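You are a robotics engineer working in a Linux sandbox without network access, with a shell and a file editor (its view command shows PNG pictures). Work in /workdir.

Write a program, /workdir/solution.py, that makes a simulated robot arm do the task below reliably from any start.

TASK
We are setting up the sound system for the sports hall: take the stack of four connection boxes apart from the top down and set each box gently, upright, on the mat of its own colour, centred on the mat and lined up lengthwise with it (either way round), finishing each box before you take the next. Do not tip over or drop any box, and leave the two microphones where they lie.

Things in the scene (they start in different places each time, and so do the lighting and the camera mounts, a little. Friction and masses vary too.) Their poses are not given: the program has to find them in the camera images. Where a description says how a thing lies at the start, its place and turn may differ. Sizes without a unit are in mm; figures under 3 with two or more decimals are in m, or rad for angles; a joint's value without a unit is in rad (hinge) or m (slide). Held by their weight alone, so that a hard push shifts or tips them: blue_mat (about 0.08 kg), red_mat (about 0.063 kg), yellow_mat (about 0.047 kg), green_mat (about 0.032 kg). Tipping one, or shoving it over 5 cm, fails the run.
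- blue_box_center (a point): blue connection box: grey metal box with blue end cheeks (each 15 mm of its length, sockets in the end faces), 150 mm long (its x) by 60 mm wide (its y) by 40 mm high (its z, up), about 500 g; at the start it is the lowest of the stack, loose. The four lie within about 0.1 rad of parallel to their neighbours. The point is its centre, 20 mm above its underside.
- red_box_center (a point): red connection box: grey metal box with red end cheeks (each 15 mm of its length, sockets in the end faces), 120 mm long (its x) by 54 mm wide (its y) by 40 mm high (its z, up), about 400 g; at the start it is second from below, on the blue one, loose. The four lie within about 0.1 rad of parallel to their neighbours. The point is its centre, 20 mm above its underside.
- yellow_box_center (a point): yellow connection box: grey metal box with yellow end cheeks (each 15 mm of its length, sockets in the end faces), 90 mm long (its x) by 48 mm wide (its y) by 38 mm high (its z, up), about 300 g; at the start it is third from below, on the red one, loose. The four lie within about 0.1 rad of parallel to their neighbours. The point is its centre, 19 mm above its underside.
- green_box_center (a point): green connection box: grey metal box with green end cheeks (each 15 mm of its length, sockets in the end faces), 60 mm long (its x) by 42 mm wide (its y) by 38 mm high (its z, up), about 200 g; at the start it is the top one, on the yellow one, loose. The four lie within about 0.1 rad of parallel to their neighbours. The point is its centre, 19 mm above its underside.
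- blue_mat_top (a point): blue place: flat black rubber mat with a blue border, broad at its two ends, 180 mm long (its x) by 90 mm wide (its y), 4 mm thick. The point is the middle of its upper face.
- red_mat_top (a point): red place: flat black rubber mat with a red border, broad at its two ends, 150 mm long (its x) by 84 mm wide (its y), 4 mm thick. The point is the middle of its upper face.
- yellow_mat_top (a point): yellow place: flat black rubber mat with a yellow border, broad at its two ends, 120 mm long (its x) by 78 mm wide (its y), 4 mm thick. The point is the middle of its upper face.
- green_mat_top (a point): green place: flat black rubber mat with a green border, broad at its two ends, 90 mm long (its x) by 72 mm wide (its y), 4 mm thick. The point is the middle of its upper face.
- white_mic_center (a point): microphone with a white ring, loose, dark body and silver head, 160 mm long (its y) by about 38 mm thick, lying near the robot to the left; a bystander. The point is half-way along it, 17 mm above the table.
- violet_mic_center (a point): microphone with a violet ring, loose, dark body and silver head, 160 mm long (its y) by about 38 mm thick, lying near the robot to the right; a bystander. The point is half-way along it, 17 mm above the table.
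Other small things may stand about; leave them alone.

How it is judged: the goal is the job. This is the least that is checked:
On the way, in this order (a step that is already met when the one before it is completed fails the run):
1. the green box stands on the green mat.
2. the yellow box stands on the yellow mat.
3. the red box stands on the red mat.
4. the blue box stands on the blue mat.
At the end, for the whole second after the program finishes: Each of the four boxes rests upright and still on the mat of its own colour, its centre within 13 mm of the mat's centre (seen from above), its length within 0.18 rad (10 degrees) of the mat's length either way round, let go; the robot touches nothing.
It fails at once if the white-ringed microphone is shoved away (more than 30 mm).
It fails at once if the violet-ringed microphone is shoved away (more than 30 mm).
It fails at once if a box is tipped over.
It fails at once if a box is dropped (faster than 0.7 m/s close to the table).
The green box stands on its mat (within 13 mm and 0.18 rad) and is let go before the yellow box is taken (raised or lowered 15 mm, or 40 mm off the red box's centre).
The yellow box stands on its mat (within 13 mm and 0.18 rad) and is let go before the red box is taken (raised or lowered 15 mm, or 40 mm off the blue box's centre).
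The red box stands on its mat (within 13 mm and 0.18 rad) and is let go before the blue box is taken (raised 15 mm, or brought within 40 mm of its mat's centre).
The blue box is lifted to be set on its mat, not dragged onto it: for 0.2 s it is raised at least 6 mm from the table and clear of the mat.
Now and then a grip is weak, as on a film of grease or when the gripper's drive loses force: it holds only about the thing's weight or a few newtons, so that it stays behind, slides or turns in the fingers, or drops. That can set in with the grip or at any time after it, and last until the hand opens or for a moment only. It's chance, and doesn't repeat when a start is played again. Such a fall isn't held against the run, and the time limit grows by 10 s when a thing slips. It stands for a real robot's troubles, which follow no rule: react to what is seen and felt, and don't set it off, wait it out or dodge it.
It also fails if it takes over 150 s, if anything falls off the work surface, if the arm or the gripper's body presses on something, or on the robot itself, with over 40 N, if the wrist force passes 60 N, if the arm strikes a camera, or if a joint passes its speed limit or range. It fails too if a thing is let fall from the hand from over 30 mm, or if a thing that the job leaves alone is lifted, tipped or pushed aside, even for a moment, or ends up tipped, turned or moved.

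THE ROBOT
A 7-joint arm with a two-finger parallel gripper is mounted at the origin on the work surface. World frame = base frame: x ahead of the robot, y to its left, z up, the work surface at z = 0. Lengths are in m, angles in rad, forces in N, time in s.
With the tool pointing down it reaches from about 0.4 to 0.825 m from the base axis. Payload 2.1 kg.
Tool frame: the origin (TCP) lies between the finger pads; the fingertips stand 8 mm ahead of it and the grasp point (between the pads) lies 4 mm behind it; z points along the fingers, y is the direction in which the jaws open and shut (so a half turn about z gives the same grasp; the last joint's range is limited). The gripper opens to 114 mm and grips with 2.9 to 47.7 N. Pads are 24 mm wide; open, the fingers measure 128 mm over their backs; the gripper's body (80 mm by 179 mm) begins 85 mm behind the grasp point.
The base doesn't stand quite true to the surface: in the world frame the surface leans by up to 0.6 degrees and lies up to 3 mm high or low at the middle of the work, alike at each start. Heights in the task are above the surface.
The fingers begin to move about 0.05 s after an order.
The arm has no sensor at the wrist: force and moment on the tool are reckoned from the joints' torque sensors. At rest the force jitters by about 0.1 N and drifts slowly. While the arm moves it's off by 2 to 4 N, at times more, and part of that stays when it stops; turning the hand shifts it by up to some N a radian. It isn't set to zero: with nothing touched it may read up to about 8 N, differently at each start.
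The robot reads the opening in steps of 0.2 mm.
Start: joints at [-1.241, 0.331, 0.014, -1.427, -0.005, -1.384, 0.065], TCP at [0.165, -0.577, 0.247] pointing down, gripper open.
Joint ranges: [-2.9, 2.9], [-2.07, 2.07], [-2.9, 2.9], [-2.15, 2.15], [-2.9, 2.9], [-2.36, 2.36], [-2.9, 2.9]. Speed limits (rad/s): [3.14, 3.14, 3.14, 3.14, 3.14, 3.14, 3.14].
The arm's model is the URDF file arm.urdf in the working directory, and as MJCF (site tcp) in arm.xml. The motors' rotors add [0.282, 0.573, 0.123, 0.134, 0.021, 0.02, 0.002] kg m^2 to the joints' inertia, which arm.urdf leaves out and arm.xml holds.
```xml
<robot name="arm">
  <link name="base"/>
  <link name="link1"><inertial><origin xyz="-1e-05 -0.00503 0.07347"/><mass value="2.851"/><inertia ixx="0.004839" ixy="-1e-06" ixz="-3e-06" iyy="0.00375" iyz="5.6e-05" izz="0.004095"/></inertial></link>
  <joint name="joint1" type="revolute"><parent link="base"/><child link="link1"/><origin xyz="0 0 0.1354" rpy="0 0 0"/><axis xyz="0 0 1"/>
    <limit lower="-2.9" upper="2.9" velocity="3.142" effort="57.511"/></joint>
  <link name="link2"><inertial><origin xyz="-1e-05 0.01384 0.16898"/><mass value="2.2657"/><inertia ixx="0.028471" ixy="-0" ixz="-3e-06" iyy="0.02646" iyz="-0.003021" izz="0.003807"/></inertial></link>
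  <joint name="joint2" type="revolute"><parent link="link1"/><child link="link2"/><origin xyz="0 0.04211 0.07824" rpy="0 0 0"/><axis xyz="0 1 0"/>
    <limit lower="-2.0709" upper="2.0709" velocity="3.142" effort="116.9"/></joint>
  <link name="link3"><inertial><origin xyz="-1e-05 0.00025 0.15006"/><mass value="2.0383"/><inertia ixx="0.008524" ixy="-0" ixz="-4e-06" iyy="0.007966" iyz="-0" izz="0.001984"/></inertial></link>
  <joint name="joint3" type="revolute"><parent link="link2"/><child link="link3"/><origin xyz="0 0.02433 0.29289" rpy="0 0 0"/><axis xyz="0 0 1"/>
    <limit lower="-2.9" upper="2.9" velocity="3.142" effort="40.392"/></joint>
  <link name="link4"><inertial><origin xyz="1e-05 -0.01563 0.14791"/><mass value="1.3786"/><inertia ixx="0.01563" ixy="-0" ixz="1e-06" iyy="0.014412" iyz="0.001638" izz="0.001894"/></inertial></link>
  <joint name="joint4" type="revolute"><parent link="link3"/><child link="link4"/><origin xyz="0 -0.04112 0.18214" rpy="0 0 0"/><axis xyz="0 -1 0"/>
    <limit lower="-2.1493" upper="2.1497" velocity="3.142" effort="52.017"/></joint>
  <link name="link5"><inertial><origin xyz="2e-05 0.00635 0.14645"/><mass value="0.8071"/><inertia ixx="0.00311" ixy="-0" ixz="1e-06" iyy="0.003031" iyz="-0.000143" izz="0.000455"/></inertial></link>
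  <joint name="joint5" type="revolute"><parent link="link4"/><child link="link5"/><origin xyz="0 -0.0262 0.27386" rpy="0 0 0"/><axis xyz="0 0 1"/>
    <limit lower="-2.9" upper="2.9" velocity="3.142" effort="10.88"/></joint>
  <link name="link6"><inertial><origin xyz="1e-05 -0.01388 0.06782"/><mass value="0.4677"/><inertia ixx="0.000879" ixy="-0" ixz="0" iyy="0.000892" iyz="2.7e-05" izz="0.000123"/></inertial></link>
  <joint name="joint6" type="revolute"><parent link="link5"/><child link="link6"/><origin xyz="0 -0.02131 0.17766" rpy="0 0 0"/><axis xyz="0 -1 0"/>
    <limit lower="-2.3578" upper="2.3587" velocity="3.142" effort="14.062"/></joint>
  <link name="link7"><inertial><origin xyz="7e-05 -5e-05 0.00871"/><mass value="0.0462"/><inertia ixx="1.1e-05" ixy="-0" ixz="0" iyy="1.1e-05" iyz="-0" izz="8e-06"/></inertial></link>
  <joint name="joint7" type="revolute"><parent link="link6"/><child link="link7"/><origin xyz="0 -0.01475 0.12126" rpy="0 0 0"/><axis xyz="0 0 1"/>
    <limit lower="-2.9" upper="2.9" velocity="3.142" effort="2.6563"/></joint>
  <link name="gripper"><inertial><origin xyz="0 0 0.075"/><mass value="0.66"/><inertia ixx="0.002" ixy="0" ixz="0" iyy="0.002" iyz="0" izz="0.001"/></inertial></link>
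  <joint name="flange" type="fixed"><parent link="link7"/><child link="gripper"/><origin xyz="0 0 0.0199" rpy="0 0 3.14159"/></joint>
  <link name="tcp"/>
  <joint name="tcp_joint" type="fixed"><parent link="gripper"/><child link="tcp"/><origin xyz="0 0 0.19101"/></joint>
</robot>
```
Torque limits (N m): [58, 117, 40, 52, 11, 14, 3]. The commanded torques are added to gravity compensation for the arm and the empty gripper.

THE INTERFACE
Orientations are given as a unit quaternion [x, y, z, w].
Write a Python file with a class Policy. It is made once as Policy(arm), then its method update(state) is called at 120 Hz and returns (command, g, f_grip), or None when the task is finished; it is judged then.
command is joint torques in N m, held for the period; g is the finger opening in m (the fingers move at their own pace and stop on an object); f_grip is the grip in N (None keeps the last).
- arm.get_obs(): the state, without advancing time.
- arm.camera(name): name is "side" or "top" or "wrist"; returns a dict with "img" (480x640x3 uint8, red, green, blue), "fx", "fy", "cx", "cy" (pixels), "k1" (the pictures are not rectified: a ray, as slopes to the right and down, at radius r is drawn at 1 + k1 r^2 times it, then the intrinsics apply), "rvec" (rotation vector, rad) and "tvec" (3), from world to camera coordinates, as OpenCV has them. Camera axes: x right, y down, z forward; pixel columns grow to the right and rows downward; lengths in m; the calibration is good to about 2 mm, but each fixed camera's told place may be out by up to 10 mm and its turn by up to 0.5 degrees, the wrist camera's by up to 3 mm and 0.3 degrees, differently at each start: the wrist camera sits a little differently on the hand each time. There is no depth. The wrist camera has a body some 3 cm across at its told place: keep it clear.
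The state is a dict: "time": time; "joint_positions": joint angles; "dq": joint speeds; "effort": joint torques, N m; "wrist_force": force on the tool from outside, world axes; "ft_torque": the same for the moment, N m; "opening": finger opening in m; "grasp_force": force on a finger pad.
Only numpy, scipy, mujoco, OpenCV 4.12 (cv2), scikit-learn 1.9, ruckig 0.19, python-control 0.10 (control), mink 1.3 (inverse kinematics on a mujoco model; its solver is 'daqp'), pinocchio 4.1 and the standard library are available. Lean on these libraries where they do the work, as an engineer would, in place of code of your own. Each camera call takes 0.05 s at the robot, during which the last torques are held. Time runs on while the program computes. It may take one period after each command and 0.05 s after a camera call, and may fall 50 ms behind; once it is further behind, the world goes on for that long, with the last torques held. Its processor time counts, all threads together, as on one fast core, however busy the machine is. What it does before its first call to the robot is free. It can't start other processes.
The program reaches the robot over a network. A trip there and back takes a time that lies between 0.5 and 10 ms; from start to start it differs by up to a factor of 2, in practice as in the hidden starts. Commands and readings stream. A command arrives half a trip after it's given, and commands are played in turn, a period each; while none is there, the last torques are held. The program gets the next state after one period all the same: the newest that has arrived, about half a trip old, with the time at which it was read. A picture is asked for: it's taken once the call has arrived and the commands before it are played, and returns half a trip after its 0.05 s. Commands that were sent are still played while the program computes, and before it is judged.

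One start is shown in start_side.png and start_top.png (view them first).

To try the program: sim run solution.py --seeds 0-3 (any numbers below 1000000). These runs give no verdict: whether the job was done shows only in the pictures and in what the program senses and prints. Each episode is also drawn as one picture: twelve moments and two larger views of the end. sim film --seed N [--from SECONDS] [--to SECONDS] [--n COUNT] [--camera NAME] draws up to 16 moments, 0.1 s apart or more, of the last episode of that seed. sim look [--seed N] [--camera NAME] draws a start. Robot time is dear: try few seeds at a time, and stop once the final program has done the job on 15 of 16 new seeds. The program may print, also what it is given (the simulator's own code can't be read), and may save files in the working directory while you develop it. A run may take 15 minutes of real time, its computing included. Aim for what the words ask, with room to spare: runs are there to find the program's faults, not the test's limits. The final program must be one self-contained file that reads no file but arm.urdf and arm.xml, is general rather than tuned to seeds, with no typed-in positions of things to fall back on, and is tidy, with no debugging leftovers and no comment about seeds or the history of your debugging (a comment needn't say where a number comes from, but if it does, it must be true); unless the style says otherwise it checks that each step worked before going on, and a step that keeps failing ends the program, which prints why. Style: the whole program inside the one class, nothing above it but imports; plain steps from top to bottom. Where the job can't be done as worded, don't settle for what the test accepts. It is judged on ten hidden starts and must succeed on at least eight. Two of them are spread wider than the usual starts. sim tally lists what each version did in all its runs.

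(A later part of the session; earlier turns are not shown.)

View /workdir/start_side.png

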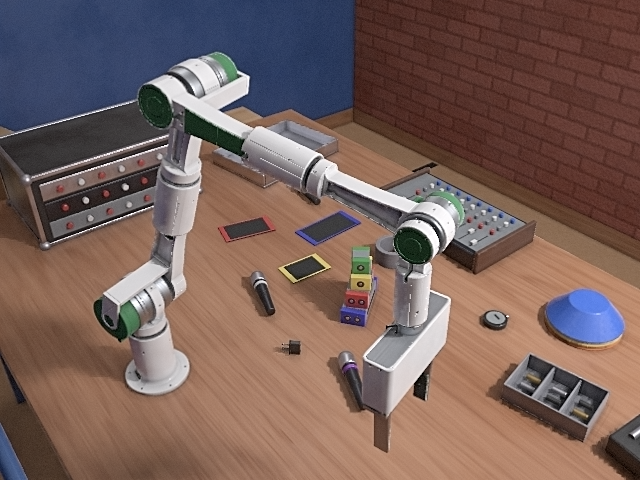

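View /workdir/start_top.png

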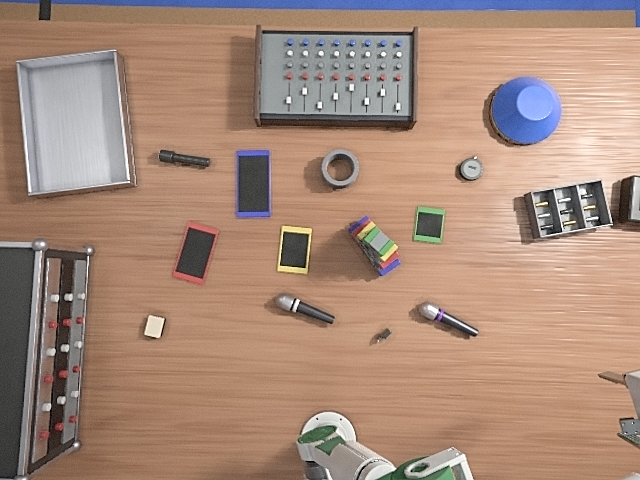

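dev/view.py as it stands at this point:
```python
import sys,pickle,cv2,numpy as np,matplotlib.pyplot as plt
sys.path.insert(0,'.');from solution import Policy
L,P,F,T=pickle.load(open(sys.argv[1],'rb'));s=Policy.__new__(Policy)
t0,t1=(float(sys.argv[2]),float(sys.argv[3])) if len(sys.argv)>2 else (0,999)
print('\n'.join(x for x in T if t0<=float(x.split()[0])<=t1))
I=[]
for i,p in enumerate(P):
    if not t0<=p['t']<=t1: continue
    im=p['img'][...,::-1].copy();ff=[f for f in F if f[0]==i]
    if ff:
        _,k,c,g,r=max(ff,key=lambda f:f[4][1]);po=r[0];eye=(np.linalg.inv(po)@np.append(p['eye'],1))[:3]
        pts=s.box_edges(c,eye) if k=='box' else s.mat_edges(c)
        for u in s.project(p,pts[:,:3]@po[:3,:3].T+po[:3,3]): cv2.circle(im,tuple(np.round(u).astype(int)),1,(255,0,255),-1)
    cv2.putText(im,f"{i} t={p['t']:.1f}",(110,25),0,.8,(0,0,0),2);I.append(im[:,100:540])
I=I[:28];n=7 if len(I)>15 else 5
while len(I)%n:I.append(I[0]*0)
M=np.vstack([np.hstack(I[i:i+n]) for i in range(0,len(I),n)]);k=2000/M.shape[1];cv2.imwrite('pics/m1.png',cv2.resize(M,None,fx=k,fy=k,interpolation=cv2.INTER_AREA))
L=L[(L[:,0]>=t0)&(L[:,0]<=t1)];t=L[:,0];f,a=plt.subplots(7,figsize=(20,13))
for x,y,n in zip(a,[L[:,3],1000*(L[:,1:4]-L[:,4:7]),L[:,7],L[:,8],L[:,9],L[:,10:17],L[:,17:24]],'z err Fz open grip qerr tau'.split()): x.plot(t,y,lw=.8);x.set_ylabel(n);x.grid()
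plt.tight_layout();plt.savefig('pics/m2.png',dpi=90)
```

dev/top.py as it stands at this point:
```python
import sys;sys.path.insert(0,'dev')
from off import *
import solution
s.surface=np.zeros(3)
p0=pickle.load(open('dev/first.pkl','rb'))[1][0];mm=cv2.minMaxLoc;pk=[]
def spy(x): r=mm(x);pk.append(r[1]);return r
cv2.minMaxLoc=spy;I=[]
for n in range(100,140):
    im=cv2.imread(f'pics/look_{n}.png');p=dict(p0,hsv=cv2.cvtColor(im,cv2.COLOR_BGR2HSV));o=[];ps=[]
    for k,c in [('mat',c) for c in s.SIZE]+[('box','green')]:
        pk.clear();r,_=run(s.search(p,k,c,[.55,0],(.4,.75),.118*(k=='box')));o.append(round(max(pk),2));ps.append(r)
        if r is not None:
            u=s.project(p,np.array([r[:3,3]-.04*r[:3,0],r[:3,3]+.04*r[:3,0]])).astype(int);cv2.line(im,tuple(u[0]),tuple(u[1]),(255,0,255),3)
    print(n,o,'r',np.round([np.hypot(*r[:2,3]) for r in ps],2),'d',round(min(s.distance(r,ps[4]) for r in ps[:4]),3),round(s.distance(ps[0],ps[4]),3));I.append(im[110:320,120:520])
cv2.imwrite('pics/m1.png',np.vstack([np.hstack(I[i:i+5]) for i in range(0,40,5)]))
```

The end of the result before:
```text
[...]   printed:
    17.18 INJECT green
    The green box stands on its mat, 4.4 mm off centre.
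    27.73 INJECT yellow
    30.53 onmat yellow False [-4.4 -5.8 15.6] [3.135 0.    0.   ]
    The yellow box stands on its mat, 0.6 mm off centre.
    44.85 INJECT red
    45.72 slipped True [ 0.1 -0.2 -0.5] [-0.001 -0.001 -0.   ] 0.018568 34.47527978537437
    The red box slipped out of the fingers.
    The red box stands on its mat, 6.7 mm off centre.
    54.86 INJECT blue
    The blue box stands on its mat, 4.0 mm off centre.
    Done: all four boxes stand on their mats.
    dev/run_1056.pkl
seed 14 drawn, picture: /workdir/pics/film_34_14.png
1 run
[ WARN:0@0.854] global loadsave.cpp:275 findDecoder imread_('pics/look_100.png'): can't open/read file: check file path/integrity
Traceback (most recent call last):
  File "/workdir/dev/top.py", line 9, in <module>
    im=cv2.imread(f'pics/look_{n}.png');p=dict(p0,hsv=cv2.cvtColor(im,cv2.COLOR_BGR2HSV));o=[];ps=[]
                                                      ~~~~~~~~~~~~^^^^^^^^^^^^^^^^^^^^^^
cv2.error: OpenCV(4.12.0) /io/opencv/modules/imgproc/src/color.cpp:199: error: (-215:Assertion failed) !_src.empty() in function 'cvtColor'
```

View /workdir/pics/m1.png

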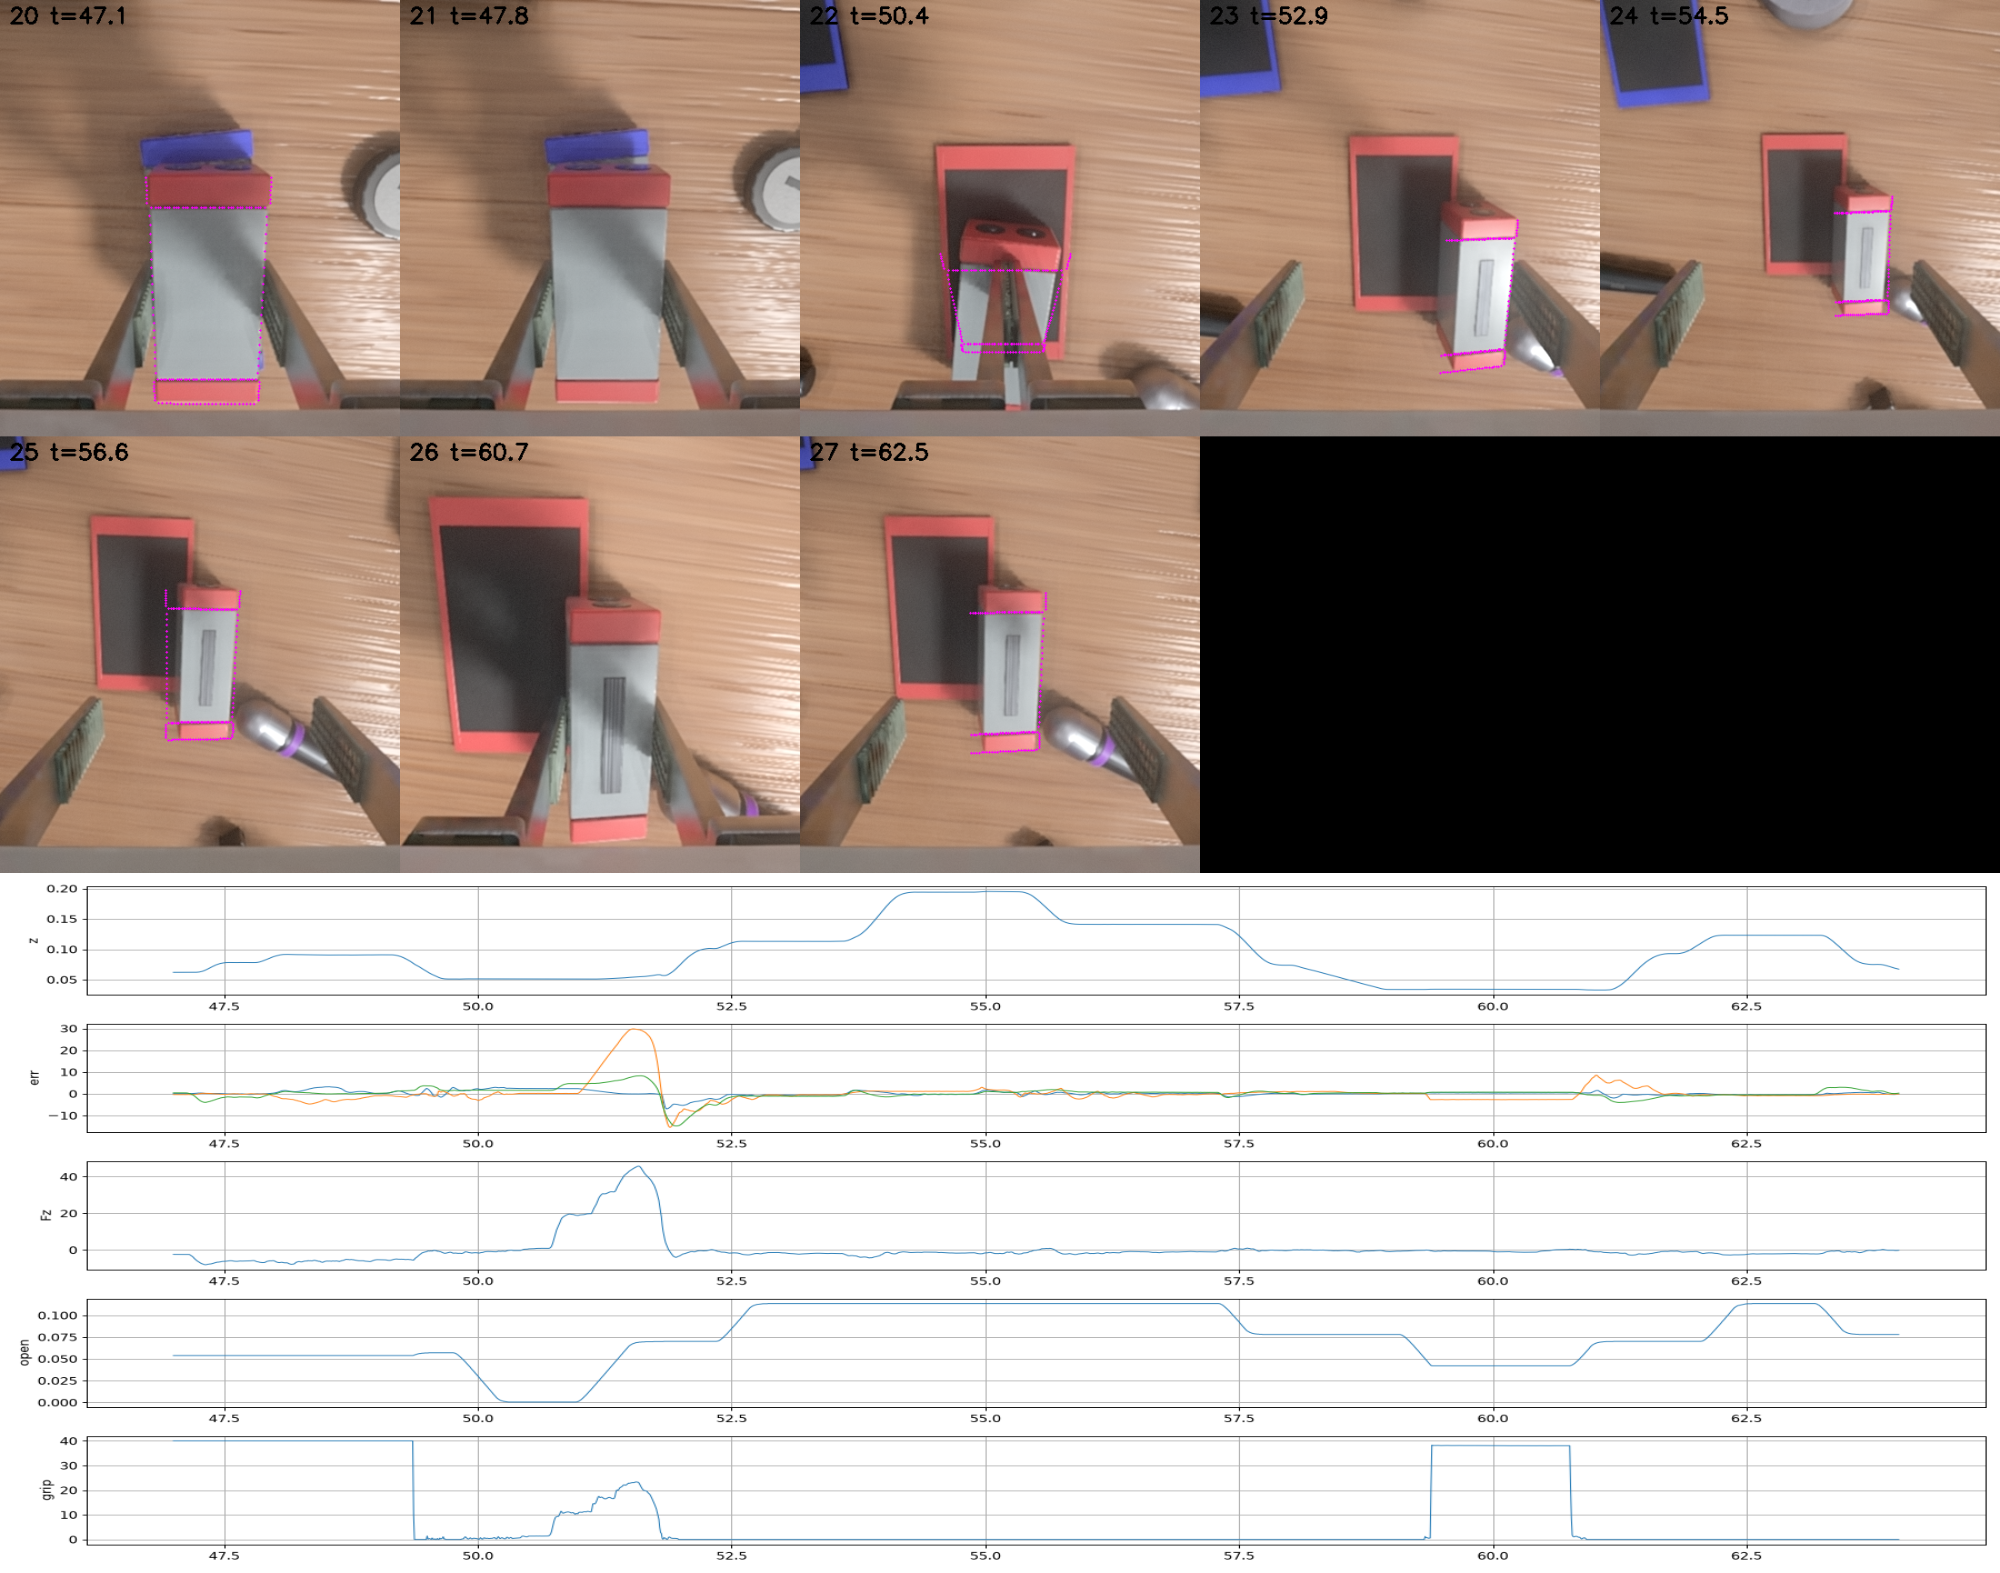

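```bash
cd /workdir; ls pics | grep look | tr '\n' ' '; sed -i "s/for n in range(100,140):/import glob,os\nfor n in sorted(glob.glob('pics\/look_*'),key=os.path.getmtime)[-40:]:/; s/cv2.imread(f'pics\/look_{n}.png')/cv2.imread(n)/" dev/top.py; python3 dev/top.py;  python3 dev/view.py dev/run_1056.pkl 16 32 | grep -v fit; python3 dev/top.py >/dev/null
```

View /workdir/pics/m1.png

View /workdir/pics/m2.png

```text
look_1.png look_10.png look_11.png look_12.png look_13.png look_14.png look_15.png look_16.png look_17.png look_18.png look_19.png look_2.png look_20.png look_21.png look_22.png look_23.png look_24.png look_25.png look_26.png look_27.png look_28.png look_29.png look_3.png look_30.png look_31.png look_32.png look_33.png look_34.png look_35.png look_36.png look_37.png look_38.png look_39.png look_4.png look_40.png look_41.png look_42.png look_43.png look_44.png look_45.png look_46.png look_47.png look_48.png look_49.png look_5.png look_50.png look_51.png look_52.png look_6.png look_7.png look_8.png look_9.png pics/look_13.png [0.78, 0.57, 0.49, 0.56, 0.7] r [0.59 0.68 0.55 0.74 0.66] d 0.156 0.561
pics/look_14.png [0.78, 0.68, 0.57, 0.57, 0.7] r [0.58 0.63 0.64 0.63 0.71] d 0.196 0.437
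pics/look_15.png [0.65, 0.65, 0.5, 0.5, 0.78] r [0.53 0.63 0.69 0.6  0.59] d 0.162 0.176
pics/look_16.png [0.62, 0.64, 0.67, 0.61, 0.84] r [0.52 0.63 0.72 0.61 0.47] d 0.219 0.311
pics/look_17.png [0.72, 0.76, 0.63, 0.61, 0.79] r [0.44 0.7  0.59 0.65 0.59] d 0.163 0.163
pics/look_18.png [0.7, 0.64, 0.56, 0.55, 0.72] r [0.58 0.56 0.49 0.71 0.52] d 0.21 0.272
pics/look_19.png [0.68, 0.66, 0.69, 0.71, 0.74] r [0.66 0.53 0.65 0.53 0.66] d 0.186 0.701
pics/look_20.png [0.67, 0.59, 0.64, 0.59, 0.75] r [0.57 0.63 0.68 0.54 0.6 ] d 0.16 0.409
pics/look_21.png [0.61, 0.66, 0.64, 0.63, 0.65] r [0.64 0.66 0.53 0.74 0.61] d 0.238 0.538
pics/look_22.png [0.66, 0.59, 0.64, 0.63, 0.75] r [0.63 0.69 0.46 0.67 0.66] d 0.338 0.846
pics/look_23.png [0.66, 0.62, 0.62, 0.59, 0.78] r [0.62 0.69 0.57 0.49 0.51] d 0.166 0.305
pics/look_24.png [0.63, 0.67, 0.54, 0.52, 0.76] r [0.5  0.44 0.69 0.6  0.64] d 0.155 0.155
pics/look_25.png [0.79, 0.62, 0.73, 0.58, 0.83] r [0.6  0.64 0.7  0.64 0.45] d 0.199 0.306
pics/look_26.png [0.6, 0.59, 0.55, 0.56, 0.83] r [0.66 0.6  0.62 0.66 0.54] d 0.184 0.392
pics/look_27.png [0.66, 0.7, 0.68, 0.7, 0.77] r [0.66 0.45 0.59 0.7  0.58] d 0.161 0.209
pics/look_28.png [0.64, 0.64, 0.6, 0.55, 0.7] r [0.7  0.69 0.63 0.47 0.58] d 0.278 0.278
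pics/look_29.png [0.62, 0.53, 0.54, 0.52, 0.73] r [0.5  0.68 0.45 0.66 0.67] d 0.203 0.345
pics/look_30.png [0.61, 0.61, 0.63, 0.61, 0.79] r [0.64 0.7  0.69 0.69 0.47] d 0.232 0.512
pics/look_31.png [0.68, 0.68, 0.57, 0.6, 0.71] r [0.57 0.72 0.67 0.69 0.64] d 0.255 0.457
pics/look_32.png [0.72, 0.62, 0.61, 0.57, 0.74] r [0.45 0.63 0.63 0.67 0.53] d 0.217 0.223
pics/look_33.png [0.67, 0.62, 0.63, 0.7, 0.74] r [0.64 0.6  0.71 0.63 0.69] d 0.197 0.656
pics/look_34.png [0.66, 0.62, 0.52, 0.48, 0.75] r [0.59 0.57 0.71 0.51 0.51] d 0.124 0.353
pics/look_35.png [0.74, 0.61, 0.46, 0.47, 0.86] r [0.68 0.59 0.49 0.71 0.72] d 0.224 0.448
pics/look_36.png [0.69, 0.66, 0.65, 0.59, 0.74] r [0.43 0.57 0.51 0.61 0.61] d 0.249 0.249
pics/look_37.png [0.77, 0.58, 0.63, 0.58, 0.75] r [0.58 0.66 0.55 0.55 0.71] d 0.157 0.412
pics/look_38.png [0.65, 0.56, 0.55, 0.51, 0.83] r [0.6  0.58 0.59 0.61 0.56] d 0.185 0.576
pics/look_39.png [0.66, 0.58, 0.59, 0.64, 0.76] r [0.58 0.63 0.66 0.61 0.65] d 0.209 0.209
pics/look_40.png [0.73, 0.63, 0.54, 0.61, 0.81] r [0.63 0.71 0.64 0.58 0.45] d 0.197 0.197
pics/look_41.png [0.65, 0.62, 0.55, 0.5, 0.75] r [0.61 0.58 0.58 0.7  0.43] d 0.181 0.552
pics/look_42.png [0.62, 0.77, 0.64, 0.59, 0.81] r [0.65 0.58 0.56 0.69 0.61] d 0.161 0.161
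pics/look_43.png [0.71, 0.64, 0.6, 0.65, 0.87] r [0.56 0.7  0.57 0.69 0.43] d 0.233 0.412
pics/look_44.png [0.6, 0.58, 0.64, 0.57, 0.81] r [0.5  0.73 0.56 0.68 0.61] d 0.253 0.316
pics/look_45.png [0.58, 0.72, 0.65, 0.55, 0.85] r [0.65 0.57 0.7  0.59 0.65] d 0.197 0.468
pics/look_46.png [0.64, 0.55, 0.63, 0.51, 0.71] r [0.62 0.56 0.5  0.63 0.67] d 0.144 0.144
pics/look_47.png [0.62, 0.66, 0.6, 0.6, 0.73] r [0.56 0.7  0.61 0.53 0.57] d 0.289 0.32
pics/look_48.png [0.67, 0.69, 0.54, 0.57, 0.77] r [0.66 0.7  0.71 0.47 0.64] d 0.183 0.633
pics/look_49.png [0.69, 0.6, 0.51, 0.57, 0.76] r [0.66 0.57 0.57 0.61 0.65] d 0.171 0.587
pics/look_50.png [0.74, 0.68, 0.58, 0.55, 0.84] r [0.7  0.56 0.48 0.6  0.6 ] d 0.151 0.516
pics/look_51.png [0.46, 0.6, 0.48, 0.47, 0.71] r [0.73 0.69 0.72 0.52 0.69] d 0.211 0.211
pics/look_52.png [0.65, 0.64, 0.46, 0.52, 0.73] r [0.5  0.57 0.69 0.55 0.7 ] d 0.156 0.246
17.18 INJECT green
17.34 slipped False [ 0.2 -0.5 -0.3] [ 0.004 -0.     0.   ] 0.041778 39.956510066986084
17.88 lower False err [-1.2  0.5  0.7] dF -1.0
18.53 lower True err [ 0.6  0.3 15.9] dF 7.5
20.82 onmat green True [-4.3 -0.7 16.3] [-0.036 -0.    -0.   ]
24.77 lower False err [ 0.1 -0.4  0.5] dF -0.0
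25.88 slipped False [-0.4 -0.6 -0.5] [ 0.002 -0.    -0.   ] 0.047897 39.96667742729187
27.73 INJECT yellow
27.90 slipped False [-0.4 -0.6 -0.5] [ 0.002 -0.    -0.   ] 0.047897 39.967283606529236
28.41 lower True err [-2.  -1.2  4.1] dF 13.6
30.53 onmat yellow False [-4.4 -5.8 15.6] [3.135 0.    0.   ]
```

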